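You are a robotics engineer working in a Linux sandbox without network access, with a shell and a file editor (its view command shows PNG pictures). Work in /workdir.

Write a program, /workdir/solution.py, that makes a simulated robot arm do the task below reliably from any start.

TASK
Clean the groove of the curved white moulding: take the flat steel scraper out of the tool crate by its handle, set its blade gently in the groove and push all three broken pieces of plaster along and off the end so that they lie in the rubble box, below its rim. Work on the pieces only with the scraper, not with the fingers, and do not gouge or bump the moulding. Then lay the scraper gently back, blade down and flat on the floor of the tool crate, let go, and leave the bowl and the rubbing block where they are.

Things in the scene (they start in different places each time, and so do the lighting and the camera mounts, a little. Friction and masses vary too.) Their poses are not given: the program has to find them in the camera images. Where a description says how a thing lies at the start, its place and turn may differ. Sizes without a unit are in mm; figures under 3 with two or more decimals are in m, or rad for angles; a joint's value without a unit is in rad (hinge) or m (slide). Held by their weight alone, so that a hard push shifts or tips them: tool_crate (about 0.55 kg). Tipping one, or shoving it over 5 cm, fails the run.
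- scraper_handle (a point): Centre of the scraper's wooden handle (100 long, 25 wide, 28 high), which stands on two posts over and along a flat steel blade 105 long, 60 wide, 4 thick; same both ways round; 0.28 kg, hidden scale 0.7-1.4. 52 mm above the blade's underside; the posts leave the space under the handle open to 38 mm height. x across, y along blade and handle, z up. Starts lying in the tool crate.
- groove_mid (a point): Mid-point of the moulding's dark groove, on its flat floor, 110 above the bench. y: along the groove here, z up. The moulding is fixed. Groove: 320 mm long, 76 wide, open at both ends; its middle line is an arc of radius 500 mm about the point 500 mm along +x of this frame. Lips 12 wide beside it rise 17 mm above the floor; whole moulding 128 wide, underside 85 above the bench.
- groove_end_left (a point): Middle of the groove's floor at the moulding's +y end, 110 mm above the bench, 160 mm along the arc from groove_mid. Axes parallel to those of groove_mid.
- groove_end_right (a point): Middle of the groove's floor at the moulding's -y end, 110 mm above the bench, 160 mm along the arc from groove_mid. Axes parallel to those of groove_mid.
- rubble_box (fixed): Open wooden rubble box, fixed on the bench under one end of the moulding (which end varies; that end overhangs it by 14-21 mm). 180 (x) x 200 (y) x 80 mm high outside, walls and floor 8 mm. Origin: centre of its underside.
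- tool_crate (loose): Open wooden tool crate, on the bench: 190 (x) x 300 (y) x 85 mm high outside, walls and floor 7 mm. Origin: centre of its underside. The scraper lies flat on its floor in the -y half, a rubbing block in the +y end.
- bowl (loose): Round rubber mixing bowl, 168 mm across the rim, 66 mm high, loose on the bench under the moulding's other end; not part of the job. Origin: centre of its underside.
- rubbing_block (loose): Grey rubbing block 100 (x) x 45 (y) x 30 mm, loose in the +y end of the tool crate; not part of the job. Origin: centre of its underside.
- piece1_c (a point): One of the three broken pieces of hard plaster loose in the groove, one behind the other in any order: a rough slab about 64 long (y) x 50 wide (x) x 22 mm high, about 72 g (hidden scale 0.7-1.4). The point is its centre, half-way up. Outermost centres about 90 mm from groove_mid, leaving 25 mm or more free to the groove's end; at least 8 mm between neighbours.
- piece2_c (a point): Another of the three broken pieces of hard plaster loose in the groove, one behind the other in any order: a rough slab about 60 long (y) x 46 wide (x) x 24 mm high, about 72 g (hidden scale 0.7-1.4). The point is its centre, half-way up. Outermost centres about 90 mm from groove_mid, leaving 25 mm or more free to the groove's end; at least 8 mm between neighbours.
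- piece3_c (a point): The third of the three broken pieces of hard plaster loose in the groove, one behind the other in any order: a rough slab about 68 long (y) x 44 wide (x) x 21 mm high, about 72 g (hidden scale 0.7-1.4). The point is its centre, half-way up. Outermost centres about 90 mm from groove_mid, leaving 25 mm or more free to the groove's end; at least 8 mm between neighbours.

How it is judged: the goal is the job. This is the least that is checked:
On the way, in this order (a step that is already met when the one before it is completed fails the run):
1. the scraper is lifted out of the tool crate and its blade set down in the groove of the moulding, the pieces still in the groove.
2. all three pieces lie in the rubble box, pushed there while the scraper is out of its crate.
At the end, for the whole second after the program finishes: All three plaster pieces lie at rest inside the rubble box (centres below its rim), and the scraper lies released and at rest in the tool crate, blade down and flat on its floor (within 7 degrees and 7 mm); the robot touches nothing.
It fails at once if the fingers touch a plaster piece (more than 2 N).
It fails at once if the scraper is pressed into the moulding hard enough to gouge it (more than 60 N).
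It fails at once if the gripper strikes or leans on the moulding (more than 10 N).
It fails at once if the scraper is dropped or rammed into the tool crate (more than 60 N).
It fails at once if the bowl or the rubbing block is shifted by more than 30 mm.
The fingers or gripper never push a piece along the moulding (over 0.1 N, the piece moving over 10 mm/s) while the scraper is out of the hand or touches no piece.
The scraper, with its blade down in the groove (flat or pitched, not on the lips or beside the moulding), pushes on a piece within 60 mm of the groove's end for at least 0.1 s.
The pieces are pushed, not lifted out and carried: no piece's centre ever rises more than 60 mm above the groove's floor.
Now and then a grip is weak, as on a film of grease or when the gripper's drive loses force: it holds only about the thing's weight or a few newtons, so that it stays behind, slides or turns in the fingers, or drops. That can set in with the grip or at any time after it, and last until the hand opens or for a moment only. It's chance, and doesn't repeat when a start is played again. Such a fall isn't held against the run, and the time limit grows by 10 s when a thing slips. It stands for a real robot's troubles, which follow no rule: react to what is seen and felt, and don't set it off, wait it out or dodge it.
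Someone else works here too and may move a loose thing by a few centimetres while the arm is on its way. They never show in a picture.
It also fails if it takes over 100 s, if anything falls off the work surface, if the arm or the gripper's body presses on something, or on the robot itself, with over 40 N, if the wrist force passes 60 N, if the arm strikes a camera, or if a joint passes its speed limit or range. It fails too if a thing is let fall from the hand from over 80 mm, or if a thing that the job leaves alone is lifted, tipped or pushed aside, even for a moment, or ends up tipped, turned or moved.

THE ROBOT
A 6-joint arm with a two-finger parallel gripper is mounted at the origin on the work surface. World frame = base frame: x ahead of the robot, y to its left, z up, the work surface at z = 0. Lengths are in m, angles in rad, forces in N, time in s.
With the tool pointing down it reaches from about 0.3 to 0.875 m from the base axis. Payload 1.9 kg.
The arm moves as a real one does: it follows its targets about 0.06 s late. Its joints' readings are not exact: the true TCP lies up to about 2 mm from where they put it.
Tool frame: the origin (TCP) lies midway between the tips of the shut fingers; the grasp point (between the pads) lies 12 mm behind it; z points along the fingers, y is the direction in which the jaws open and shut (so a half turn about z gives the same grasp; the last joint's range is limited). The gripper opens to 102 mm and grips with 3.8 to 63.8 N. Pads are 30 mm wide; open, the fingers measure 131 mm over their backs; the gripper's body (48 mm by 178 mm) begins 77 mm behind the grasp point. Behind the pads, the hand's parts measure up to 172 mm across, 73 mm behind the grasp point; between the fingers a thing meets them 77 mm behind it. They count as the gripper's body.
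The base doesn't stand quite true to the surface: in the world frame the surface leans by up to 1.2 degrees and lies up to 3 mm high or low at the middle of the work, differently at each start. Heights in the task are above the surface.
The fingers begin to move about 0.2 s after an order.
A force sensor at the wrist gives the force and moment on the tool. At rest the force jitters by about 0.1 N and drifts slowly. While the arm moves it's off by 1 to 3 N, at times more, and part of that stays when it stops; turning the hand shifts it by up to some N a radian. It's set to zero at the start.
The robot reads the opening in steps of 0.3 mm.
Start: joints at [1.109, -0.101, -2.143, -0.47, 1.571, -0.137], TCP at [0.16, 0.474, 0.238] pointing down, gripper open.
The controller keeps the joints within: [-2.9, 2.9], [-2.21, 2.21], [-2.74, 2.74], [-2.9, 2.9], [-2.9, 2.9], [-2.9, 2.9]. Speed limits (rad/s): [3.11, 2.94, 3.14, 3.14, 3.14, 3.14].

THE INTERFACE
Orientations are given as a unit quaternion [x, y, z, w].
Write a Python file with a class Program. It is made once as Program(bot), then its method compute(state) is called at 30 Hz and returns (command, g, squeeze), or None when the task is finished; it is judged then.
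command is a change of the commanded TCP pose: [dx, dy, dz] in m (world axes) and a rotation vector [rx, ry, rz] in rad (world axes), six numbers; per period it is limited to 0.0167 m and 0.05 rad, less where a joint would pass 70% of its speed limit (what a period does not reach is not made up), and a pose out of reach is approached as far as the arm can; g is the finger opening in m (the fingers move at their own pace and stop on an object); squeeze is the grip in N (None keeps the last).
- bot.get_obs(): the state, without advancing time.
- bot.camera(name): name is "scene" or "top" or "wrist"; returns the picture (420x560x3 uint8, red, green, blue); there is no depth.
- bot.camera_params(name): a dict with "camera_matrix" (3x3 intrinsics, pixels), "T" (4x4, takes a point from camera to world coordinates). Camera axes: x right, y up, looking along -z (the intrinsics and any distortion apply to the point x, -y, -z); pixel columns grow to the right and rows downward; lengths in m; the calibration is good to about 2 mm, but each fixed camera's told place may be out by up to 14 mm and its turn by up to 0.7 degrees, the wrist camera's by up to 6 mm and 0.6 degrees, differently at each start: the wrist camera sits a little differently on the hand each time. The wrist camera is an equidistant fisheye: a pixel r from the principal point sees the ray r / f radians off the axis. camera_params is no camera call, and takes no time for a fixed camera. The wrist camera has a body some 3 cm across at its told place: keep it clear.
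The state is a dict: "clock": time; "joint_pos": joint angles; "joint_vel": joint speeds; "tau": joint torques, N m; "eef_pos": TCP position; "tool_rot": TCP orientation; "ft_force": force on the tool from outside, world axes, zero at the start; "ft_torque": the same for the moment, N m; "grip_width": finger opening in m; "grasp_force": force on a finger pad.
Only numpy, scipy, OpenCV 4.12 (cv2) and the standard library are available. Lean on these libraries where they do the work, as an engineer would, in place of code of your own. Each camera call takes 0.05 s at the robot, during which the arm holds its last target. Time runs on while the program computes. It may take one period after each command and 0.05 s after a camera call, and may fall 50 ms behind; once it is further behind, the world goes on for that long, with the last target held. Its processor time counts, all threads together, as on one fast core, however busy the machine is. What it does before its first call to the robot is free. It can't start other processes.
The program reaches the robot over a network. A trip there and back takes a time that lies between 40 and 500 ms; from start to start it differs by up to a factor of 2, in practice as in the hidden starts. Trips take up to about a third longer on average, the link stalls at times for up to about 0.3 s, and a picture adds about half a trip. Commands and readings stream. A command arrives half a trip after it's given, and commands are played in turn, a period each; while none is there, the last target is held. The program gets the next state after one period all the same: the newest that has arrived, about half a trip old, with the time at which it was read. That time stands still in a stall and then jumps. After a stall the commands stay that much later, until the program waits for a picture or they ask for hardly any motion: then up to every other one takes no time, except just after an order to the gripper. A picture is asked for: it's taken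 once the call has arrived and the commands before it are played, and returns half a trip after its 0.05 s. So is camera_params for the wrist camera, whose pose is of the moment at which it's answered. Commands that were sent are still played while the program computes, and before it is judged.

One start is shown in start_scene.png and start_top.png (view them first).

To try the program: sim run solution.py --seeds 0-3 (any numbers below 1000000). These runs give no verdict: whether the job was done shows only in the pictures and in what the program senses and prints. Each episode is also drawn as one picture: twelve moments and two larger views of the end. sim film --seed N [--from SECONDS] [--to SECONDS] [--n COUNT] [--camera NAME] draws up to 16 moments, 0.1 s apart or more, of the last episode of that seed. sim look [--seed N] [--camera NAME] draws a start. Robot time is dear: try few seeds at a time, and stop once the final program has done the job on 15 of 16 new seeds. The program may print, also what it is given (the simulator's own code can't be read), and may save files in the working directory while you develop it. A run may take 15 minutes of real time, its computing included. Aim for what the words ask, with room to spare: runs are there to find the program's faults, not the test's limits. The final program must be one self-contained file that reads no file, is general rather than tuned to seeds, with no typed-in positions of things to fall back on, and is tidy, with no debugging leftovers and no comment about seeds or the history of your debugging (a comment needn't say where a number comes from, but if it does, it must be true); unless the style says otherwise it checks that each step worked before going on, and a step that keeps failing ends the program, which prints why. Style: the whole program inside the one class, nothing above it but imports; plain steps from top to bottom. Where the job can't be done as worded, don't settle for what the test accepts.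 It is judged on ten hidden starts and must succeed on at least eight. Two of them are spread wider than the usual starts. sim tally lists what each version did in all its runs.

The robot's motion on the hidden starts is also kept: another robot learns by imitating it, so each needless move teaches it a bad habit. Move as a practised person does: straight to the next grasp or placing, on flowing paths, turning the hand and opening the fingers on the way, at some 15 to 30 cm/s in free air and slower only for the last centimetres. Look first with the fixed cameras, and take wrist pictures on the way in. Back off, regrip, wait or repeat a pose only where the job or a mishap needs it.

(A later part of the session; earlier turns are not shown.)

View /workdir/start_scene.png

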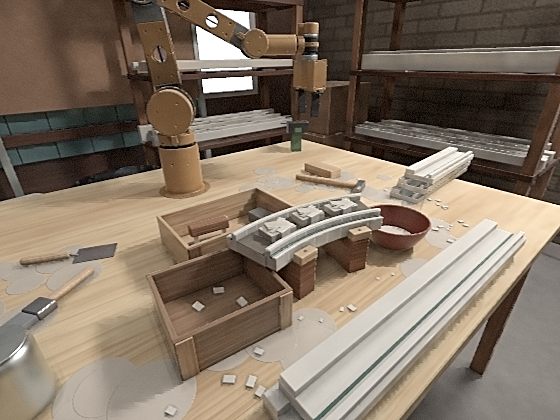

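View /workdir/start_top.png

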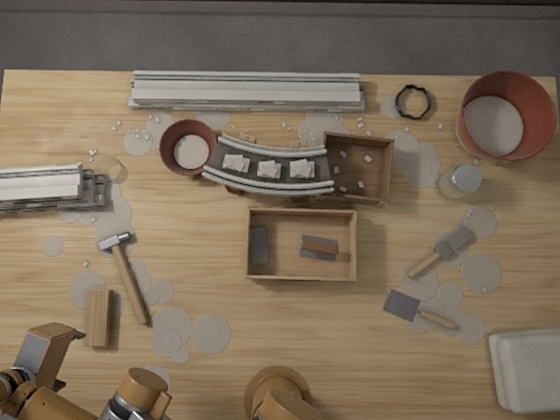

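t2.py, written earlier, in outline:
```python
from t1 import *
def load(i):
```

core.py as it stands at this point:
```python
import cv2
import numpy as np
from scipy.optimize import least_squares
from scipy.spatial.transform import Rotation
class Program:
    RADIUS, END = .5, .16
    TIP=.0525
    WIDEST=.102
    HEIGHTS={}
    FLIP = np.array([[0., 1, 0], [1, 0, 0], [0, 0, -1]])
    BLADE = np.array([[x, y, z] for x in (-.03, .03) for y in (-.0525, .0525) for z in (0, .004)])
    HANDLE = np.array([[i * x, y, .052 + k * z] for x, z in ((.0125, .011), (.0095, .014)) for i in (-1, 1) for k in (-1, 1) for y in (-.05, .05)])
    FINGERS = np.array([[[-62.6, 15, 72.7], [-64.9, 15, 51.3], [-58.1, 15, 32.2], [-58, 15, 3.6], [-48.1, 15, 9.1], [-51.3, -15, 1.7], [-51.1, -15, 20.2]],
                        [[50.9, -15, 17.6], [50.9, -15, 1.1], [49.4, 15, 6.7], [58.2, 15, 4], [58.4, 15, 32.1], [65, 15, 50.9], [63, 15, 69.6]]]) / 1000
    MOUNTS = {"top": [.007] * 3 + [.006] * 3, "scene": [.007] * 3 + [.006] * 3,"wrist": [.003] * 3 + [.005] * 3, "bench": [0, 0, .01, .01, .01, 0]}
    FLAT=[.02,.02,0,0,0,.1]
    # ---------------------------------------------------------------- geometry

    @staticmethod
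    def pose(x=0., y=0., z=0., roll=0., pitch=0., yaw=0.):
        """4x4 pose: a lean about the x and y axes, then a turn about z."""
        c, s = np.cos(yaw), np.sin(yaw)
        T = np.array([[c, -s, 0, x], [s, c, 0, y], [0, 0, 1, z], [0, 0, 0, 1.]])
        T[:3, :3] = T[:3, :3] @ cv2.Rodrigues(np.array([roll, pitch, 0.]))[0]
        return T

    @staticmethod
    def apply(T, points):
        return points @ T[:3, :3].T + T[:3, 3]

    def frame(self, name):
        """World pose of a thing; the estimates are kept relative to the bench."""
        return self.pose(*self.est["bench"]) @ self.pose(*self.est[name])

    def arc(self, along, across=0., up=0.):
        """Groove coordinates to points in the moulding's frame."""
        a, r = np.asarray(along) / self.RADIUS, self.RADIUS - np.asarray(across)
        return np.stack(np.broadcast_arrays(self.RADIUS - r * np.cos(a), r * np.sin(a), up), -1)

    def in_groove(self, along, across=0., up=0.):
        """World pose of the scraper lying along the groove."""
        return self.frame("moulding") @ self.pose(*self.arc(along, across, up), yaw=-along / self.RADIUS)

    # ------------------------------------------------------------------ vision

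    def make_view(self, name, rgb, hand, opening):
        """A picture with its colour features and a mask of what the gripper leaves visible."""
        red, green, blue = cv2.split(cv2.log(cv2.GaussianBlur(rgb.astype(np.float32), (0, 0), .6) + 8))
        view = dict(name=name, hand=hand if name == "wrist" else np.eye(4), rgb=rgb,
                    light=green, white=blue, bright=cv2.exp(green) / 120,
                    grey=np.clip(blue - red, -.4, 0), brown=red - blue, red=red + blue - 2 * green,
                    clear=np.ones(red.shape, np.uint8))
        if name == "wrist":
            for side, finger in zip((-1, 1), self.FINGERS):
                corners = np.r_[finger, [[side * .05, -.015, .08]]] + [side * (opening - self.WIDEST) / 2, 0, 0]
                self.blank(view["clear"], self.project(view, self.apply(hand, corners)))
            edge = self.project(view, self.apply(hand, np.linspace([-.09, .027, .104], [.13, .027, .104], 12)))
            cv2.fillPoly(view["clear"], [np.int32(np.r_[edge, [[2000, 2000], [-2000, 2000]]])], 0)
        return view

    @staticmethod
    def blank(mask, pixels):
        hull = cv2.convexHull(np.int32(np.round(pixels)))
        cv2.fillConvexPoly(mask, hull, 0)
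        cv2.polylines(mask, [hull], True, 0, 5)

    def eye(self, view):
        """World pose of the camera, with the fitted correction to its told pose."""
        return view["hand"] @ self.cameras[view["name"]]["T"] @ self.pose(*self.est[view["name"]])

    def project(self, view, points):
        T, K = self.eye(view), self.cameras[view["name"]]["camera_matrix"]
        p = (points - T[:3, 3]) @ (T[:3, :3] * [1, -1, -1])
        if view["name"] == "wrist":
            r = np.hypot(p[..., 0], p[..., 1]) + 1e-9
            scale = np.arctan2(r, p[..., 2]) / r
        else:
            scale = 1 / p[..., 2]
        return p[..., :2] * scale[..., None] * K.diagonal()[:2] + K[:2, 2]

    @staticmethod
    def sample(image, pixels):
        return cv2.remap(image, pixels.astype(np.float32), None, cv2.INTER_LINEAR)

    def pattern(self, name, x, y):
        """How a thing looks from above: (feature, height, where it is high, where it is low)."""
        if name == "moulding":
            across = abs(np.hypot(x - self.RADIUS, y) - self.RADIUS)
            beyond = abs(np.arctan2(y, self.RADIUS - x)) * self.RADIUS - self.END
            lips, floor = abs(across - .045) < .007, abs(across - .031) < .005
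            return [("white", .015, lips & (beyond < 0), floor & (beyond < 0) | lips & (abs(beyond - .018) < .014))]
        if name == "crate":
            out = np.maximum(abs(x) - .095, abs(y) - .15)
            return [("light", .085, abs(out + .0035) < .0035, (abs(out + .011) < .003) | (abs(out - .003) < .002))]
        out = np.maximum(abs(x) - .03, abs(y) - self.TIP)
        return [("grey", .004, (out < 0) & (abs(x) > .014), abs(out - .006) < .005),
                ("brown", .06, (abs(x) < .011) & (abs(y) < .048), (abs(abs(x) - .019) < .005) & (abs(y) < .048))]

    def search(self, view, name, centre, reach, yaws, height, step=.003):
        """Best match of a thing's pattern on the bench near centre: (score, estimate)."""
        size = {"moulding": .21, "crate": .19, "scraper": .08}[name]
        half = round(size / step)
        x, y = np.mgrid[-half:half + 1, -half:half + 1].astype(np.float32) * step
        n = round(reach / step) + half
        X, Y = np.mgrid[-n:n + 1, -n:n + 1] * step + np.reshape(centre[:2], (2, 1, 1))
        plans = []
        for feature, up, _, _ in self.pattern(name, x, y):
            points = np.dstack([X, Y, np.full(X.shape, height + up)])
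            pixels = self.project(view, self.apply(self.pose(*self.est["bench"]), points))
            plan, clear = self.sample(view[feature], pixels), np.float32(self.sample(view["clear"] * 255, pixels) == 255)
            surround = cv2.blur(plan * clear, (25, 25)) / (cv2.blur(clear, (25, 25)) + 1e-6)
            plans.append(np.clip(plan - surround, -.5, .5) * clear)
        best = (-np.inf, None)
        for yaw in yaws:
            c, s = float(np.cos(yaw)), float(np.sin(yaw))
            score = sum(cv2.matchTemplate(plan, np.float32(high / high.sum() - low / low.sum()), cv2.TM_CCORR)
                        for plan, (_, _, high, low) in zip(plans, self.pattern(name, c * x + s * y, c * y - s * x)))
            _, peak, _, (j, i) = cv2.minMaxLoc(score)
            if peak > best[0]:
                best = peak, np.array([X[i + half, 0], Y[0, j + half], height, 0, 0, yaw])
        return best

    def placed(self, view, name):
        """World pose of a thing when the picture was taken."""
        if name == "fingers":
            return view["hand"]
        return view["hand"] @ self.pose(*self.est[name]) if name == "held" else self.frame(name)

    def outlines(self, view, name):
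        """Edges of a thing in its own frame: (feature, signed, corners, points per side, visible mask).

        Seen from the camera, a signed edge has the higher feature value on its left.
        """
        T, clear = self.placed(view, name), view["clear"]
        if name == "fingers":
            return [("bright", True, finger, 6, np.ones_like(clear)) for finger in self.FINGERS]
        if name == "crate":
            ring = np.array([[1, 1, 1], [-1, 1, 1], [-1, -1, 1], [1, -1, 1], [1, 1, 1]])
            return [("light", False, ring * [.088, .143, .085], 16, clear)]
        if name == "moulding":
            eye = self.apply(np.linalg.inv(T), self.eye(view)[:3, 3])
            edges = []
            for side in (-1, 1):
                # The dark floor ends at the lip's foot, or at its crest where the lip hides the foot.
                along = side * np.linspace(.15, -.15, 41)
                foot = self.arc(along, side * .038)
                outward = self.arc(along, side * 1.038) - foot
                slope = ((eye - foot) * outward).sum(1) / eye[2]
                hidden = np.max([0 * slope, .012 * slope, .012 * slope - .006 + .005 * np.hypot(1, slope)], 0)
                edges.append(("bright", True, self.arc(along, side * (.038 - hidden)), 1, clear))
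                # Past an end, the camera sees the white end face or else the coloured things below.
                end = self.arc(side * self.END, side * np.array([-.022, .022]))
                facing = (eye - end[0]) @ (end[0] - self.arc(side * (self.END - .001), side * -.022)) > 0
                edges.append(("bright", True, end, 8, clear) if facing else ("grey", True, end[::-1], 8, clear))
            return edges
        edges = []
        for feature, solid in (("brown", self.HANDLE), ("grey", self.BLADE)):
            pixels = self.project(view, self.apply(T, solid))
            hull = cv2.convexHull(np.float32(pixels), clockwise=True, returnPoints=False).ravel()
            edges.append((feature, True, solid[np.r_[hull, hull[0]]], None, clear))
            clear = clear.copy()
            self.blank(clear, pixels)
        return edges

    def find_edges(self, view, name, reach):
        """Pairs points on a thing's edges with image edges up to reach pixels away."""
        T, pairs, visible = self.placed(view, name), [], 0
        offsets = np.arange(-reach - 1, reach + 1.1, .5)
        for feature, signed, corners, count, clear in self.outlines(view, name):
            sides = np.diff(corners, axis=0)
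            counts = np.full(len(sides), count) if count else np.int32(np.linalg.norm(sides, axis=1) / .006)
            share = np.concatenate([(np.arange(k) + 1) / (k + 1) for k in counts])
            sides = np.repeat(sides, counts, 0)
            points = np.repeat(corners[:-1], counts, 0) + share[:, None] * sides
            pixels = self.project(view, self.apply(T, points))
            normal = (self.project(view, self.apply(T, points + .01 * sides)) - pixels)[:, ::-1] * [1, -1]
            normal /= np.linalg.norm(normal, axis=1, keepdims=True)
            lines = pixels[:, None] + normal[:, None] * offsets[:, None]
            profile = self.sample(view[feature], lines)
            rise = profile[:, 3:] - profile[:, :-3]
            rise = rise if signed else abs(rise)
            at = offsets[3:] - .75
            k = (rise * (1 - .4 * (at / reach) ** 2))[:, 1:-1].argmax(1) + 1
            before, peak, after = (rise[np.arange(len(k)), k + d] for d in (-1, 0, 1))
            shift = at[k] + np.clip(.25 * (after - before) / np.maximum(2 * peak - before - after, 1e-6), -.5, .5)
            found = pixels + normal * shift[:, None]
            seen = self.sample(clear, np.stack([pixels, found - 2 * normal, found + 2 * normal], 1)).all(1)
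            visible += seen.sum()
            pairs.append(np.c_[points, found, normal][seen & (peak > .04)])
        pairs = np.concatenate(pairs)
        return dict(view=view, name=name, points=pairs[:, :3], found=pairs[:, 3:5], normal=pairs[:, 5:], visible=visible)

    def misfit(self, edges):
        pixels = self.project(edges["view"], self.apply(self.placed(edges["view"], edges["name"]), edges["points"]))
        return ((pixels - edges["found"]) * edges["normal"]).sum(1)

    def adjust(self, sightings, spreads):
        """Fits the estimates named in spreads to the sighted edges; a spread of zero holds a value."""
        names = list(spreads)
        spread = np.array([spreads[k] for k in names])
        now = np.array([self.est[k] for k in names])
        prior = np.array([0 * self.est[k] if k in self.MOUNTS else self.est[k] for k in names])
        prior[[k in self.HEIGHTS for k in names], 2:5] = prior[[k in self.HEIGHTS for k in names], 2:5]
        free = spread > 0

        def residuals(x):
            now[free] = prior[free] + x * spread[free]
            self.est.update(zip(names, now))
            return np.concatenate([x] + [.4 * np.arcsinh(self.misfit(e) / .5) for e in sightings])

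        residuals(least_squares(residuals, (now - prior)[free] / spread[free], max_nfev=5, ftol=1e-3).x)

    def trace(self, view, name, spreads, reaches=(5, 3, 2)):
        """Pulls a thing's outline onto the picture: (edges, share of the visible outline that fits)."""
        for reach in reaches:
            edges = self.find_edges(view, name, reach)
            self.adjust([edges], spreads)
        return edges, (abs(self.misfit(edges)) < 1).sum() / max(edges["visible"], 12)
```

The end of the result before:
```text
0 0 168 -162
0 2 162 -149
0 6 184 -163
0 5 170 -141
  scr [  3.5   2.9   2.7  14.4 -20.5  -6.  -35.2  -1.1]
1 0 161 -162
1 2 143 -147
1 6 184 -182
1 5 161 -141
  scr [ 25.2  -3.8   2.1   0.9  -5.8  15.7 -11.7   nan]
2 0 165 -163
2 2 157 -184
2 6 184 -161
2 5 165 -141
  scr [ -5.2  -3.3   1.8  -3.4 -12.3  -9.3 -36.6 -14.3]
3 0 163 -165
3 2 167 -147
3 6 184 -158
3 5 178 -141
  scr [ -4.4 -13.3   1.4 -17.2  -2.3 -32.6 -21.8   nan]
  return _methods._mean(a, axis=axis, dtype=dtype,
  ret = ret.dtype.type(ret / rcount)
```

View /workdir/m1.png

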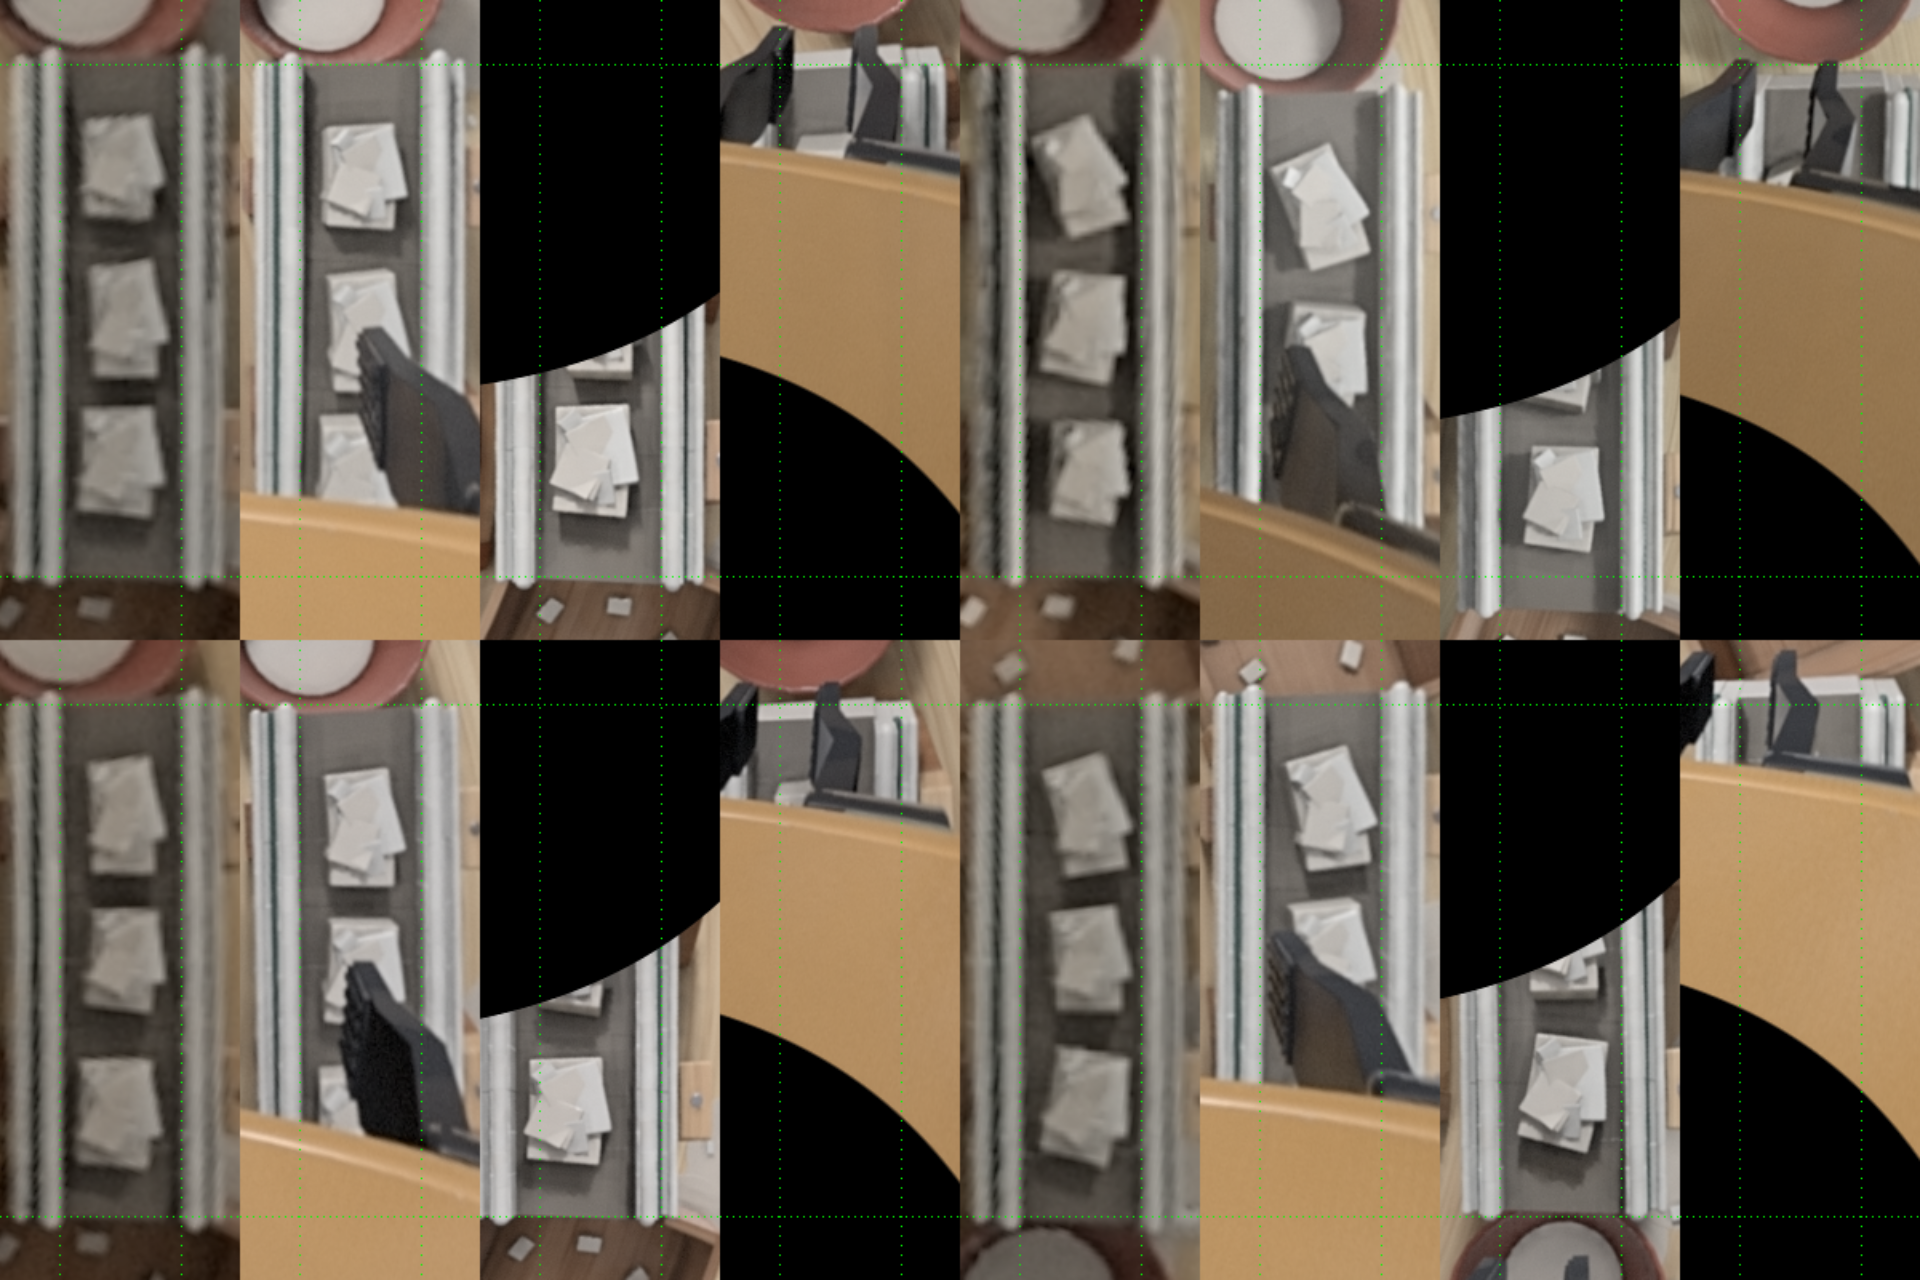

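```bash
cd /workdir; python3 - <<'E'
s=open('vision.txt').read()
s=s.replace("""        prior[[k in self.HEIGHTS for k in names], 2:5] = prior[[k in self.HEIGHTS for k in names], 2:5]\n""","")
s=s.replace("""            rise = rise if signed else abs(rise)
""","""            rise = np.maximum(rise, 0) if signed else abs(rise)
            if feature in ("grey", "brown"):
                # Hue tells which edge it is; the sharper change of the whole colour tells where.
                colours = self.sample(view["rgb"], lines)
                rise = np.sqrt(np.minimum(rise, .1) * np.linalg.norm(colours[:, 3:] - colours[:, :-3], axis=2) / 150)
""")
s=s.replace("""        red, green, blue = cv2.split(cv2.log(cv2.GaussianBlur(rgb.astype(np.float32), (0, 0), .6) + 8))
""","""        rgb = cv2.GaussianBlur(rgb.astype(np.float32), (0, 0), .6)
        red, green, blue = cv2.split(cv2.log(rgb + 8))
""")
s=s.replace('("grey", True, end[::-1], 8, clear)','("brown", True, end, 8, clear)').replace("grey=np.clip(blue - red, -.4, 0)","grey=np.clip(blue - red, -.5, .1)")
open('vision.txt','w').write(s)
h=open('head.txt').read().replace(".5, .16",".5, .1625")
h=h.replace("[[i * x, y, .052 + k * z] for x, z in ((.0125, .011), (.0095, .014)) for i in (-1, 1) for k in (-1, 1) for y in (-.05, .05)]","[[i * x, j*y, .052 + k * z] for x, y,z in ((.0125,.047, .011), (.0095,.047, .014),(.0095,.05,.011)) for i in (-1, 1) for k in (-1, 1) for j in (-1,1)]")
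open('head.txt','w').write(h)
E
cat head.txt vision.txt > core.py
cat > t3.py <<'E'
from t2 import *
out=[];ALL=[]
for i in range(4):
    P,V,E=load(i); SP={**P.MOUNTS,'moulding':P.FLAT,'crate':P.FLAT,'scraper':P.FLAT}
    print('seed',i)
    for k in (2,3,6):
        v=V[k];es=[]
        for n in ('moulding','crate','scraper'):
            if k==2: sc,P.est[n]=P.search(v,n,P.est[n],.03,P.est[n][5]+np.radians(np.arange(-4,5,1)*(n!='moulding')),P.est[n][2])
            old=P.est[n].copy()
            e,q=P.trace(v,n,{n:[.01,.01,0,0,0,.01 if n=='moulding' else .05]},(8 if n!='crate' else 4,4,2));es.append(e);print('  ',k,n,round(q,2),e['visible'],(P.est[n]-old)[[0,1,5]]*1e3)
        E+=es; P.adjust(E,SP)
        print('  =',np.array([np.median(abs(P.misfit(e)))*10 for e in E]),'bench',P.est['bench'][2:5]*1e3,'wr',P.est['wrist']*1e3,P.in_groove(.16)[:3,3]*1e3,P.in_groove(-.16)[:3,3]*1e3,P.frame('scraper')[:3,3]*1e3)
    K=P.cameras['wrist']['camera_matrix'];K0=K.copy()
    for f in (.98,.99,1,1.01,1.02):
        K[0,0]=K[1,1]=K0[0,0]*f;P.adjust(E[1:],SP);P.adjust(E[1:],SP);print('     f',f,round(sum((np.arcsinh(P.misfit(e)/.5)**2).sum() for e in E[1:])),P.est['wrist']*1e3,P.est['bench'][2:5]*1e3)
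    K[:]=K0;P.adjust(E,SP)
    out.append(np.hstack([draw(P,E[j:j+3],2)[:,200:] for j in (2,5)]))
cv2.imwrite('m1.png',np.vstack(out[1:]))
E
OMP_NUM_THREADS=1 python3 t3.py
```

```text
seed 0
   2 moulding 0.92 63 [ 2.3 -4.2  9. ]
   2 crate 0.77 35 [ -1.3  -2.7 -12.3]
   2 scraper 0.84 64 [-2.9 -7.7 39.3]
  = [1.6 2.6 1.  1.5 3.6] bench [0.4 4.  5.6] wr [-3.   2.5 -2.2  0.7 -3.9 -4.7] [675.1 199.7 107.4] [ 637.3 -112.6  106.3] [432.4 -57.6   4.7]
   3 moulding 0.79 42 [4.7 2.7 1.8]
   3 crate 0.4 25 [ 2.1 -0.1 14.9]
   3 scraper 0.89 88 [ 2.8  3.4 10. ]
  = [1.6 2.8 2.8 2.7 9.4 4.4 2.3 4.7] bench [-0.8  7.  -4.9] wr [ -4.2   2.1  -1.6   3.9 -10.3  -2.1] [673.9 199.9 113.8] [ 639.4 -112.8  111.5] [436.3 -53.9   7.9]
   6 moulding 0.88 43 [-3.5 -0.9  4.1]
   6 crate 0.77 31 [-1.5 -0.1  2.1]
   6 scraper 0.72 72 [-2.2 -0.9 12. ]
  = [1.7 2.  4.9 2.9 7.9 4.8 7.9 6.1 4.1 3.3 7.2] bench [ -2.4   5.3 -10.3] wr [-3.2  2.  -1.8  3.2 -6.7 -8.4] [674.5 198.7 115.7] [ 636.7 -113.6  113.6] [436.2 -53.5   8.9]
     f 0.98 661 [ -6.8  -1.8  -1.    2.5 -12.   -9.8] [ 8.1  7.1 -5.2]
     f 0.99 615 [ -6.3  -1.6  -0.3   2.4 -11.9  -9.6] [  2.7   8.6 -10.2]
     f 1 612 [-5.4 -1.2  0.3  2.8 -9.6 -8.9] [ -0.8   9.4 -11.7]
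     f 1.01 649 [-4.3 -0.5  0.8  3.9 -6.7 -8.1] [ -2.8   9.9 -10.8]
     f 1.02 705 [-3.4  0.1  1.4  5.  -4.4 -7.2] [-4.6  9.8 -9.8]
seed 1
   2 moulding 0.58 65 [  1.2 -14.2   7.2]
   2 crate 0.88 32 [-2.2 -0.8 -8.7]
   2 scraper 0.92 38 [-0.2 -9.4 56.2]
  = [1.5 1.5 1.2 1.1 2.6] bench [-5.  -1.8  3.2] wr [ 2.7  1.3 -1.   3.  -2.9 -1.2] [636.1 221.  102.5] [669.6 -91.8 103. ] [426.  -89.1   0.8]
   3 moulding 1.0 31 [5.9 5.3 2.5]
   3 crate 0.56 25 [3.6 0.2 6.1]
   3 scraper 0.7 86 [  1.2   4.9 -32.7]
  = [1.9 1.8 3.3 3.5 6.  2.7 2.4 3.6] bench [ 7.7 -5.5 11.7] wr [ 3.1  0.8 -1.   5.6 -1.2 -2.9] [634.9 220.9 109.1] [669.3 -91.8 110.4] [427.1 -82.5  10.2]
   6 moulding 0.81 42 [-1.5 -2.3  3.2]
   6 crate 0.83 24 [0.3 0.2 5.4]
   6 scraper 0.66 68 [-2.9 -1.3  3.1]
  = [2.6 1.6 4.1 4.4 4.7 2.9 5.5 3.2 4.6 5.7 9.1] bench [ 9.6 -3.  14.3] wr [ 3.5  1.  -1.4  3.6 -0.  -6.2] [634.9 218.8 109.9] [668.7 -93.9 110.4] [426.9 -82.7  10.8]
     f 0.98 551 [-1.5 -1.1 -3.1  1.3 -7.5 -9.3] [13.6 -2.6 12.6]
     f 0.99 513 [-0.4 -0.4 -2.5  2.4 -5.2 -8.7] [10.1 -1.4 11.2]
     f 1 486 [ 0.4  0.2 -1.9  3.2 -3.3 -8.3] [ 6.6 -0.9  9.6]
     f 1.01 475 [ 1.2  0.8 -1.2  4.1 -1.7 -8. ] [ 3.  -0.5  7.6]
     f 1.02 483 [ 1.9  1.3 -0.5  4.7 -0.2 -7.5] [-0.8  0.4  5.6]
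seed 2
   2 moulding 0.73 63 [1.3 0.6 2.5]
   2 crate 0.87 38 [-1.2 -1.8 -8.4]
   2 scraper 0.63 71 [-4.1 -5.7  1.7]
  = [1.1 3.9 1.9 1.6 4.6] bench [-5.   5.2 -2.9] wr [-1.4  3.1  0.8 -0.3  2.7  4.9] [636.3 142.4 107.6] [ 648.  -171.9  106. ] [427.9 -94.3   2.7]
   3 moulding 0.85 41 [ 3.4 -3.7  8.7]
   3 crate 1.0 23 [ 1.  -0.2 -1.4]
   3 scraper 0.91 86 [ 1.6  2.5 -0.8]
  = [1.6 3.7 5.5 2.8 8.6 4.1 2.2 3.3] bench [ -8.3  12.3 -14.5] wr [-1.8  2.8  1.   1.9  0.5  5.4] [635.7 142.2 112.6] [ 649.6 -172.1  109. ] [430.1 -91.6   3.8]
   6 moulding 1.0 44 [-2.3 -4.6  7.8]
   6 crate 0.58 26 [-0.5  0.6 -5.7]
   6 scraper 1.0 46 [-1.9  0.  17.7]
  = [1.7 3.5 5.1 2.4 9.7 8.4 4.9 3.6 4.7 3.3 4.8] bench [ -7.7  10.8 -13.8] wr [-1.2  2.8  0.8  1.1  2.8  2.5] [635.2 137.8 112.6] [ 648.4 -176.5  109.4] [429.8 -91.2   4.2]
     f 0.98 569 [-5.8 -0.8  0.6  1.4 -2.8 -0.2] [ -0.3  12.4 -12.9]
     f 0.99 535 [-5.2 -0.6  1.1  1.8 -2.3  0.8] [ -4.9  14.1 -16.4]
     f 1 530 [-4.3 -0.   1.7  2.6 -0.5  1.5] [ -8.   16.5 -17.1]
     f 1.01 550 [-3.2  0.5  2.2  4.6  1.3  2. ] [-10.   19.4 -16.3]
     f 1.02 589 [-2.1  0.9  2.6  6.6  2.8  2.4] [-11.8  21.4 -15.2]
seed 3
   2 moulding 0.95 55 [ 0.4 -6.4  2.7]
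   2 crate 0.78 41 [-1.3 -1.9  8.4]
   2 scraper 0.74 73 [-1.8 -6.1 42.4]
  = [1.6 4.4 1.6 1.8 5.1] bench [-8.3 -0.9 -7.6] wr [-1.  -0.6 -3.7  0.7 -0.9 -1. ] [666.  105.1 106.7] [ 651.1 -209.1  106.9] [424.8 -95.5   2.1]
   3 moulding 1.0 12 [3.2 0.7 0.5]
   3 crate 0.75 24 [1.3 0.3 0.5]
   3 scraper 0.71 77 [  1.5   2.3 -15.1]
  = [ 1.7  4.   2.9  1.6  4.2 11.4  3.5  4.8] bench [-13.2   4.9 -19.6] wr [-1.7 -1.5 -3.1  7.2 -4.8 -0.7] [665.7 106.4 110.4] [ 652.2 -207.9  108.6] [426.7 -92.6   1.7]
   6 moulding 0.38 48 [ -3.6  -0.3 -11.3]
   6 crate 0.84 25 [ 5.4  0.7 -2.6]
   6 scraper 0.88 49 [-3.1  0.9  5.1]
  = [ 1.6  3.9  5.6  5.6  6.6  4.6 16.6  7.9  3.6  8.9  5.8] bench [-10.2  -9.2 -17.3] wr [-1.1 -1.2 -3.5  4.5 -1.7 -2.4] [666.  106.1 110.3] [ 647.5 -207.9  112.9] [426.3 -92.5   5. ]
     f 0.98 680 [-4.8 -2.1 -0.4 -0.2 -1.  -4.7] [ -0.1  -8.2 -16.6]
     f 0.99 642 [-4.7 -1.3  0.1 -0.2 -0.1 -3.9] [ -3.8  -8.5 -18.1]
     f 1 614 [-4.5 -0.4  0.8  0.1  0.3 -3.7] [ -7.9  -7.8 -20.3]
     f 1.01 593 [-4.4  0.6  1.5  0.7  0.3 -3.7] [-12.1  -6.8 -22.5]
     f 1.02 590 [-4.   1.4  2.2  1.5  0.9 -3.5] [-15.4  -5.8 -23. ]
[ WARN:0@5.427] global loadsave.cpp:1063 imwrite_ Unsupported depth image for selected encoder is fallbacked to CV_8U.
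```

```bash
cd /workdir; cat > t4.py <<'E'
from t2 import *
A=[]
for i in range(4):
    P,V,E=load(i); SP={**P.MOUNTS,'moulding':P.FLAT,'crate':P.FLAT,'scraper':P.FLAT}; SP.pop('scene')
    for k in (2,3,6):
        v=V[k];es=[]
        for n in ('moulding','crate','scraper'):
            if k==2: sc,P.est[n]=P.search(v,n,P.est[n],.03,P.est[n][5]+np.radians(np.arange(-4,5,1)*(n!='moulding')),P.est[n][2])
            es.append(P.trace(v,n,{n:[.01,.01,0,0,0,.01 if n=='moulding' else .05]},(8 if n!='crate' else 4,4,3))[0])
        E+=es; P.adjust(E,SP)
    A.append((P,V,E,{k:P.est[k].copy()*(k not in P.MOUNTS) for k in SP},{k:V[k]['hand'].copy() for k in (2,3,6)},[e['points'].copy() for e in E],[e['found'].copy() for e in E]))
K0=P.cameras['wrist']['camera_matrix'].copy()
S=np.array(list(SP.values())+[[.0007]*3+[.001]*3]*3);free=S>0;n=free.sum()
GS=np.array([.01,3,3,.02, .002,.002,.003,.002,.002,.001,.001]+[.002]*3+[.004]*3)
def one(a,g,x):
    P,V,E,pr,H,pts,fd=a; X=np.zeros(S.shape);X[free]=x*S[free]
    for k,r in zip(SP,X):P.est[k]=pr[k]+r
    for k,r in zip(H,X[-3:]):V[k]['hand']=H[k]@P.pose(*r)
    K=P.cameras['wrist']['camera_matrix'];out=[x]
    for e,p,f in zip(E,pts,fd):
        p=p.copy();K[:]=K0;w=P.est['wrist']
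        if e['name']=='fingers':P.est['wrist']=w-g[11:]
        elif e['view']['name']=='wrist':
            K[0,0]*=1+g[0];K[1,1]*=1+g[0];K[:2,2]+=g[1:3];d=f-K0[:2,2];e['found']=f+d*g[3]*(d**2).sum(1,keepdims=True)/326**2
        if e['name']=='crate':p[:,0]+=np.sign(p[:,0])*g[4];p[:,1]+=np.sign(p[:,1])*g[5];p[:,2]+=g[6]
        if e['name']=='moulding' and e['view']['name']=='wrist':
            u=.5-np.hypot(p[:,0]-.5,p[:,1]);side=abs(np.arctan2(p[:,1],.5-p[:,0]))<.31;p[:,0]+=side*np.sign(u)*np.where(abs(u)>.0379,g[7],g[8])
        if e['name']=='scraper':p[:,:2]+=np.sign(p[:,:2])*np.where(p[:,2:]>.02,g[10],g[9])
        e['points']=p;out.append(.5*np.arcsinh(P.misfit(e)/.4));P.est['wrist']=w
    return np.concatenate(out)
def res(x): return np.concatenate([x[:17]]+[one(a,x[:17]*GS,xi) for a,xi in zip(A,x[17:].reshape(4,n))])
x0=np.r_[np.zeros(17),np.concatenate([(np.array([a[0].est[k]-a[3][k] for k in SP]+[[0]*6]*3))[free]/S[free] for a in A])]
r=least_squares(res,x0,max_nfev=25);res(r.x);g=r.x[:17]*GS;print(r.cost,g[1:3],g*1e3)
for a,x in zip(A,r.x[17:].reshape(4,n)):
    P=a[0];print(np.array([np.median(abs(P.misfit(e)))*10 for e in a[2]]),P.est['bench'][2:5]*1e3,P.in_groove(.16)[:3,3]*1e3,P.in_groove(-.16)[:3,3]*1e3,P.frame('scraper')[:3,3]*1e3);print('   ',x[-18:])
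E
OMP_NUM_THREADS=1 python3 t4.py
```

```text
311.08689299498667 [-0.3  1.4] [  -0.4 -297.6 1364.9    0.9   -0.5   -0.3   -1.9   -0.1   -1.    -0.5   -0.6    0.2   -0.9    1.1   -1.     1.7   -3.3]
[3.2 2.1 0.9 1.9 4.8 1.8 1.4 2.8 3.8 2.  2.8] [7.2 8.3 6.1] [673.2 198.6 114.8] [ 636.6 -113.8  112.4] [435.2 -53.   11.1]
    [ 0.5  0.3  0.4  0.1 -0.3  0.3 -0.8 -0.5 -0.6 -0.2 -0.1  0.1  0.3  0.1  0.2  0.1  0.2 -0.5]
[4.4 1.5 1.6 1.2 5.9 2.  0.8 4.9 3.2 1.1 4.7] [12.1 -5.6 17.5] [634.3 219.2 109.8] [668.7 -93.5 110.9] [426.3 -82.4  12.1]
    [-0.   0.6  0.6  0.2  0.  -0.2 -0.6 -0.8 -0.8 -0.1  0.4 -0.2  0.6  0.3 -0.  -0.2 -0.5 -0. ]
[3.5 3.1 2.9 2.  5.3 1.4 0.9 4.2 1.8 2.9 2.2] [ 0.  13.7 -3.1] [633.7 138.  113.9] [ 648.3 -176.2  109.6] [429.1 -90.4   7.1]
    [ 0.4  0.3  0.   0.1 -0.1 -0.1 -0.5 -0.5 -0.4 -0.1  0.3 -0.2  0.2  0.2  0.5  0.  -0.2  0. ]
[3.3 3.6 2.1 1.7 3.8 0.6 0.7 3.8 4.8 2.2 2. ] [-10.   -0.6 -19.6] [664.9 106.4 113. ] [ 649.1 -207.8  112.9] [426.4 -92.2   5.4]
    [ 0.1  0.5  0.1  0.1 -0.1 -0.4 -0.1 -0.4  0.5 -0.1  0.1  0.3 -0.1 -0.2 -0.5 -0.   0.1  0.1]
```

```bash
cd /workdir; cat > t5.py <<'E'
from t2 import *
P,V,E=load(0);M=P.cameras['wrist']['T'];C=M@P.pose(.0002,-.0009,.0011,-.001,.0017,-.0033)@np.linalg.inv(M)
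print(np.round(P.apply(C,P.FINGERS)*1e3,1).tolist())
E
python3 t5.py
python3 - <<'E'
s=open('/workdir/vision.txt').read()
s=s.replace('self.pose(*self.est["bench"])','self.bench()')
s=s.replace('''    def frame(self, name):''','''    def bench(self):
        """World pose of the bench, which leans a little about the middle of the work."""
        return self.pose(*self.MID_REACH) @ self.pose(*self.est["bench"]) @ self.pose(*-self.MID_REACH)

    def frame(self, name):''')
s=s.replace("np.max([0 * slope, .012 * slope, .012 * slope - .006 + .005 * np.hypot(1, slope)], 0)","np.maximum(.0135 * slope, 0)")
s=s.replace("[.088, .143, .085]","[.0875, .1427, .0835]").replace("[.4 * np.arcsinh","[.3 * np.arcsinh")
head='''import cv2
import numpy as np
from scipy.ndimage import gaussian_filter1d
from scipy.optimize import least_squares
from scipy.spatial.transform import Rotation


class Program:
    """Pushes the broken plaster out of the moulding's groove with the scraper.

    The steps are generators that yield one command per period; job() lists them in order.
    A step raises InterruptedError for a mishap that a fresh grip can mend, and RuntimeError to give up.
    The "hand" frame sits at the TCP with the axes of a scraper held squarely: x across, y along, z up.
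    """

    DT = 1 / 30
    FLIP = np.array([[0., 1, 0], [1, 0, 0], [0, 0, -1]])  # tool axes to hand axes
    MID_REACH = np.array([.55, 0])
    WIDEST, OPEN, SQUEEZE = .102, .06, 30.
    RADIUS, END, GROOVE_FLOOR, CRATE_FLOOR = .5, .1625, .11, .007
    TIP = .0525    # half the blade's length
    GRIP = .038    # height of the fingertips over the blade's underside
    CARRY = .18    # height of the blade on the way between crate and moulding

    BLADE = np.array([[x, y, z] for x in (-.0295, .0295) for y in (-.052, .052) for z in (0, .004)])
    HANDLE = np.array([[i * x, j * y, .052 + k * z]
                       for x, y, z in ((.012, .0465, .011), (.009, .0465, .014), (.009, .0495, .011))
                       for i in (-1, 1) for j in (-1, 1) for k in (-1, 1)])
    # Outline of the fully open fingers as the wrist camera sees them, in the hand frame.
    FINGERS = np.array(FFF) / 1000

    # Standard deviations of (x, y, z, roll, pitch, yaw) for the fits.
    MOUNTS = {"top": [.007] * 3 + [.006] * 3, "wrist": [.003] * 3 + [.005] * 3, "bench": [0, 0, .002, .01, .01, 0]}
    FLAT = [.02, .02, 0, 0, 0, .1]
    FREE = [.02, .02, .02, .3, .3, .2]
    IN_HAND = [.001, .01, .005, .1, .01, .01]

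    def __init__(self, bot):
        cv2.setNumThreads(1)
        self.bot = bot
        self.est = {name: np.zeros(6) for name in self.MOUNTS}
        self.sightings = []
        self.opening = self.WIDEST
        self.holding = False
        self.swept = False
        self.readings = []
        self.steps = self.job()

    def compute(self, state):
        self.sense(state)
        try:
            return next(self.steps, None)
        except RuntimeError as reason:
            print("Gave up:", reason)
            return None

    # --------------------------------------------------------------- the steps

    def job(self):
        self.survey()
        yield from self.approach()
        yield from self.pick_up()
        yield from self.carry_to_groove()
        yield from self.sweep()
        yield from self.carry_to_crate()
        self.look("top")
        yield from self.lay_down()
        self.look("wrist")

    def survey(self):
        """Finds everything roughly from above, and trues the wrist camera on the fingers."""
        self.target = self.hand
        self.cameras = {name: dict(self.bot.camera_params(name)) for name in ("top", "wrist")}
        self.cameras["wrist"]["T"] = np.linalg.inv(self.hand) @ self.cameras["wrist"]["T"]
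        fingers, _ = self.trace(self.look("wrist"), "fingers", {"wrist": self.MOUNTS["wrist"]}, (14, 8, 4, 2))

        top = self.look("top")
        yaws = np.radians(np.arange(-45, 46, 3))
        _, self.est["moulding"] = self.search(top, "moulding", self.MID_REACH, .33, yaws, self.GROOVE_FLOOR, .004)
        moulding, share = self.trace(top, "moulding", {"moulding": self.FLAT}, (4, 3, 2))
        if share < .5:
            raise RuntimeError("the moulding is not to be seen")
        self.sightings = [fingers, moulding]
        score, self.est["crate"] = self.search(top, "crate", self.MID_REACH, .33, yaws, 0, .004)
        if score < .06:
            raise RuntimeError("the tool crate is not to be seen")
        yaws = self.est["crate"][5] + np.radians(np.arange(-60, 61, 4))
        score, self.est["scraper"] = self.search(top, "scraper", self.est["crate"], .11, yaws, self.CRATE_FLOOR)
        if score < .2:
            raise RuntimeError("the scraper is not to be seen in the crate")

        # The rubble box is at the end that the red bowl is not at.
        along, across = np.mgrid[.17:.33:.004, -.09:.09:.004]
        red = [(self.sample(top["red"], self.project(top, self.apply(
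            self.frame("moulding"), self.arc(end * along, across, -.06)))) > .25).sum() for end in (-1, 1)]
        self.way = 1 if red[0] > red[1] else -1

    def approach(self):
        """Measures the moulding and the crate from close by on the way to the scraper."""
        scraper, moulding = self.est["scraper"], self.est["moulding"]
        x = max(scraper[0], moulding[0] - .19)
        y = max(scraper[1] + .02, (scraper[1] + moulding[1]) / 2)
        self.opening = self.OPEN
        yield from self.move(self.pose(x, y, .25, yaw=scraper[5]), speed=.3)
        self.measure(self.look("wrist"), ("moulding", "crate", "scraper"))

    def pick_up(self):
        yield from self.move(self.frame("scraper") @ self.pose(z=self.GRIP + .07))
        self.measure(self.look("wrist"), ("moulding", "crate", "scraper"))
        grasp = self.frame("scraper") @ self.pose(z=self.GRIP)
        yield from self.move(grasp, via=[self.above(grasp, .045)], speed=.12, last=(.035, .07))
        self.opening = 0
        yield from self.wait(lambda: self.state["grasp_force"] > .8 * self.SQUEEZE, 2)
        self.est["held"] = np.array([0, 0, -self.GRIP, 0, 0, 0])
        self.holding = True

    def carry_to_groove(self):
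        entry = self.hand_for(self.in_groove(-self.way * (self.END + self.TIP - .018), up=.04))
        yield from self.move(entry, via=[[*self.target[:2, 3], self.CARRY + self.GRIP]], blend=.085, turn_after=.085)
        self.check_grip(self.look("wrist"))

    def check_grip(self, view):
        _, share = self.trace(view, "held", {"held": self.IN_HAND}, (6, 3, 2))
        print("held", share, np.round(self.est["held"] * 1e3, 1))
        self.est["held"] = np.array([0, 0, -self.GRIP, 0, 0, 0])

    def sweep(self):
        start, finish = -self.way * (self.END + self.TIP - .018), self.way * (self.END - self.TIP + .004)
        level = yield from self.set_down(self.in_groove(start))
        print("level", level * 1e3)
        up, across = level - (self.hand_for(self.in_groove(start, up=level)) - self.target)[2, 3], 0.
        level += .0005
        for along in self.timed(np.linspace(start, finish, 100)[:, None], .08, accel=.2)[:, 0]:
            up += np.clip(level - up, -.0007, .0007)
            yield self.command(self.hand_for(self.in_groove(along, across, up)))

    def carry_to_crate(self):
        over = self.hand_for(self.frame("crate") @ self.pose(y=-.035, z=self.CARRY))
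        yield from self.move(over, via=[[*self.target[:2, 3], over[2, 3]]], blend=.04, turn_after=.03)
        self.check_grip(self.look("wrist"))

    def lay_down(self):
        level = yield from self.set_down(self.frame("crate") @ self.pose(y=-.035, z=self.CRATE_FLOOR))
        print("level", level * 1e3)
        self.holding, self.opening = False, self.OPEN
        yield from self.wait(lambda: self.state["grip_width"] > .035, 2)
        yield from self.move(self.target @ self.pose(z=.09))

    # ------------------------------------------------------------------ motion

    def sense(self, state):
        self.state = state
        self.hand = self.pose(*state["eef_pos"])
        self.hand[:3, :3] = Rotation.from_quat(state["tool_rot"]).as_matrix() @ self.FLIP
        if not self.readings or state["clock"] > self.readings[-1]["clock"]:
            self.readings = self.readings[-29:] + [state]

    def force(self, count=3):
        return np.median([state["ft_force"] for state in self.readings[-count:]], axis=0)

    def command(self, goal):
        """The command that takes the hand's target to goal."""
        shift = goal[:3, 3] - self.target[:3, 3]
        turn = Rotation.from_matrix(goal[:3, :3] @ self.target[:3, :3].T).as_rotvec()
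        self.target = goal
        return np.r_[shift, turn], self.opening, self.SQUEEZE

    def wait(self, done, seconds):
        for _ in range(round(seconds / self.DT)):
            if done():
                return True
            yield self.command(self.target)
        return False

    def timed(self, points, limit, accel=.7):
        """Resamples a line to one point per period, from rest to rest, within a speed limit."""
        s = np.r_[0, np.cumsum(np.linalg.norm(np.diff(points, axis=0), axis=1) + 1e-9)]
        cap = np.broadcast_to(limit, s.shape) ** 2
        cap[[0, -1]] = 0
        v = np.sqrt((cap + 2 * accel * abs(s - s[:, None])).min(1))
        t = np.r_[0, np.cumsum(2 * np.diff(s) / (v[1:] + v[:-1]))]
        ticks = np.arange(-2 * self.DT, t[-1] + 4 * self.DT, self.DT)
        path = np.column_stack([np.interp(ticks, t, column) for column in points.T])
        return gaussian_filter1d(path, 1.5, axis=0, mode="nearest", truncate=2)

    def move(self, goal, via=(), speed=.25, blend=.03, last=(0, 1), turn_after=0., stop=None):
        """Moves the hand to goal, rounding the via corners; last is a final (distance, speed)."""
        start = self.target
        corners = np.array([start[:3, 3], *via, goal[:3, 3]])
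        line, u = [corners[:1]], np.linspace(0, 1, 15)[:, None]
        for before, corner, after in zip(corners, corners[1:], corners[2:]):
            a, b = (d * min(.5, blend / (np.linalg.norm(d) + 1e-9)) for d in (before - corner, after - corner))
            line.append(corner + a * (1 - u) ** 2 + b * u ** 2)
        line = np.concatenate(line + [corners[-1:]])
        lengths = np.r_[0, np.cumsum(np.linalg.norm(np.diff(line, axis=0), axis=1) + 1e-9)]
        s = np.linspace(0, lengths[-1], 150)
        turn = Rotation.from_matrix(goal[:3, :3] @ start[:3, :3].T).as_rotvec()
        # The turn is a fourth coordinate, as the travel of a point 0.25 m from the axis.
        swing = .25 * np.linalg.norm(turn) + 1e-9
        turned = np.sin(np.interp(s, [min(turn_after, s[-1] / 2), s[-1]], [0, np.pi / 2])) ** 2
        points = np.column_stack([np.interp(s, lengths, column) for column in line.T] + [swing * turned])
        for point in self.timed(points, np.where(s > s[-1] - last[0], last[1], speed)):
            if stop and stop():
                return False
            step = self.pose(*point[:3])
            step[:3, :3] = Rotation.from_rotvec(turn * point[3] / swing).as_matrix() @ start[:3, :3]
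            yield self.command(step)
        return True

    def set_down(self, place):
        """Lowers the blade until it is felt to touch; returns how far above place that was."""
        goal = self.hand_for(place)
        hanging = self.force(5)[2]
        yield from self.move(self.pose(z=.004) @ goal, speed=.2, last=(.012, .04))
        while self.force(2)[2] - hanging < 1.5 or self.hand[2, 3] > goal[2, 3] + .005:
            if self.hand[2, 3] < goal[2, 3] - .006:
                raise RuntimeError("no floor")
            yield self.command(self.pose(z=-.005 * self.DT) @ self.target)
        return self.hand[2, 3] - goal[2, 3]

    def hand_for(self, place):
        """Pose of the hand that puts the held scraper at place."""
        return place @ np.linalg.inv(self.pose(*self.est["held"]))

    @staticmethod
    def above(T, height):
        return T[:3, 3] + height * T[:3, 2]

'''
s=s.replace('''    def make_view(''','''    def look(self, name):
        rgb = self.bot.camera(name)
        self.sense(self.bot.get_obs())
        return self.make_view(name, rgb, self.hand, self.state["grip_width"])

    def measure(self, view, names):
        """Adds a picture's sightings of the named things, and fits things, bench and cameras to all sightings."""
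        for name in names:
            old = self.est[name].copy()
            first = not any(e["name"] == name and e["view"]["name"] == "wrist" for e in self.sightings)
            if first or name == "scraper":
                turns = {"moulding": [0], "crate": range(-12, 13, 2), "scraper": range(-30, 31, 3)}[name]
                _, self.est[name] = self.search(view, name, old, .03 if name == "moulding" else .07, old[5] + np.radians(turns), old[2])
            edges, share = self.trace(view, name, {name: [.01, .01, 0, 0, 0, .01 if name == "moulding" else .05]},
                                      (4, 2) if name == "crate" else (7, 4, 2))
            print(name, round(share, 2), edges["visible"], np.round((self.est[name] - old)[[0, 1, 5]] * 1e3, 1))
            self.sightings.append(edges)
        self.adjust(self.sightings, {**self.MOUNTS, "moulding": self.FLAT, "crate": self.FLAT, "scraper": self.FLAT})
        print("bench", np.round(self.est["bench"][2:5] * 1e3, 1))

    def make_view(''')
import subprocess
F=subprocess.run(['python3','t5.py'],capture_output=True,text=True).stdout.strip()
open('/workdir/solution.py','w').write(head.replace('FFF',F)+s)
E
cat > rec.txt <<'E'


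import pickle
Base = Program
class Program(Base):
    def __init__(s, bot):
        s.log = []; s.pics = []
        Base.__init__(s, bot)
    def make_view(s, name, rgb, hand, opening):
        s.pics.append(dict(name=name, rgb=rgb, hand=hand, opening=opening, t=s.state['clock'], est={k: v.copy() for k, v in s.est.items()}))
        return Base.make_view(s, name, rgb, hand, opening)
    def compute(s, st):
        r = None
        try:
            r = Base.compute(s, st)
            g = s.steps; ph = []
            while g is not None: ph.append(g.__name__); g = g.gi_yieldfrom
            s.ph = '/'.join(ph[1:])
            s.log.append((st, s.target, s.ph))
            r = s.hook(r)
        finally:
            if r is None:
                k = int([p for p in s.pics if p['name'] == 'top'][0]['rgb'].sum()); print('KEY', k)
                pickle.dump(dict(pics=s.pics, log=s.log, cameras=s.cameras, est=s.est, way=s.way), open('/workdir/data/r_%d.pkl' % k, 'wb'))
        return r
    def hook(s, r): return r
E
cat > run.sh <<'E'
cat solution.py rec.txt $2 > dev.py
sim run dev.py --seeds $1 | tee out.txt | grep -v -e KEY -e 'printed:' | sed 's/(forces smoothed.*limit)//'
awk '/^seed [0-9]+:/{s=$2+0} /KEY/{print "mv data/r_"$2".pkl data/r"s".pkl"}' out.txt | sh
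E
sh run.sh 2-3
```

```text
[[[-62.7, 14.6, 74.1], [-65.0, 14.6, 52.7], [-58.2, 14.5, 33.6], [-58.1, 14.5, 5.0], [-48.2, 14.5, 10.5], [-51.5, -15.5, 3.1], [-51.3, -15.5, 21.6]], [[50.7, -15.9, 18.9], [50.7, -15.9, 2.4], [49.3, 14.1, 8.0], [58.1, 14.1, 5.3], [58.3, 14.1, 33.4], [64.9, 14.1, 52.2], [62.9, 14.1, 70.9]]]
seed 2: ran (26.93 s, 0.41 s of it while the program computed)
  peaks : {'wrist_N': 20.25, 'joint_speed': 0.36}
    moulding 0.93 85 [-9.9 -6.1  4.8]
    crate 0.85 52 [-9.3 -6.5 -9.4]
    scraper 0.94 85 [ -6.  -10.9  35.4]
    bench [ 0.4  4.4 -4.2]
    moulding 0.92 36 [ 3.5  0.9 -0.3]
    crate 0.28 25 [ 0.9 -0.1 -2.3]
    scraper 0.76 82 [  1.3  -0.1 -11.5]
    bench [  3.4   2.3 -15.8]
    held 0.8809523809523809 [ -0.5   0.7 -40.6  41.5   1.1   5.3]
    level 2.0808792257538955
    held 0.8571428571428571 [ -0.1   0.4 -41.9  22.6  -6.3   3.5]
    level 1.7562759772414838
seed 3: ran (26.02 s, 0.41 s of it while the program computed)
  peaks : {'wrist_N': 16.21, 'joint_speed': 0.38}
    moulding 0.77 75 [-2.1  4.4  0.6]
    crate 0.69 52 [1.1 0.3 6.8]
    scraper 0.74 76 [ 1.4  3.1 -1.1]
    bench [-0.4 -0.6 -8.8]
    moulding 0.93 14 [3.6 0.1 0.1]
    crate 1.0 23 [ 1.7  0.  -1.1]
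    scraper 0.8 81 [2.  0.5 5. ]
    bench [  1.3   0.3 -17.5]
    held 0.8604651162790697 [ -0.2   2.2 -40.7  43.1   5.8   6.8]
    level 1.5047900518367074
    held 0.8809523809523809 [ -0.4   1.5 -42.3  10.8  -1.5   0.3]
    level 1.6969690765910108
seed 2 drawn, picture: /workdir/pics/film_18_2.png
seed 3 drawn, picture: /workdir/pics/film_18_3.png
2 run
```

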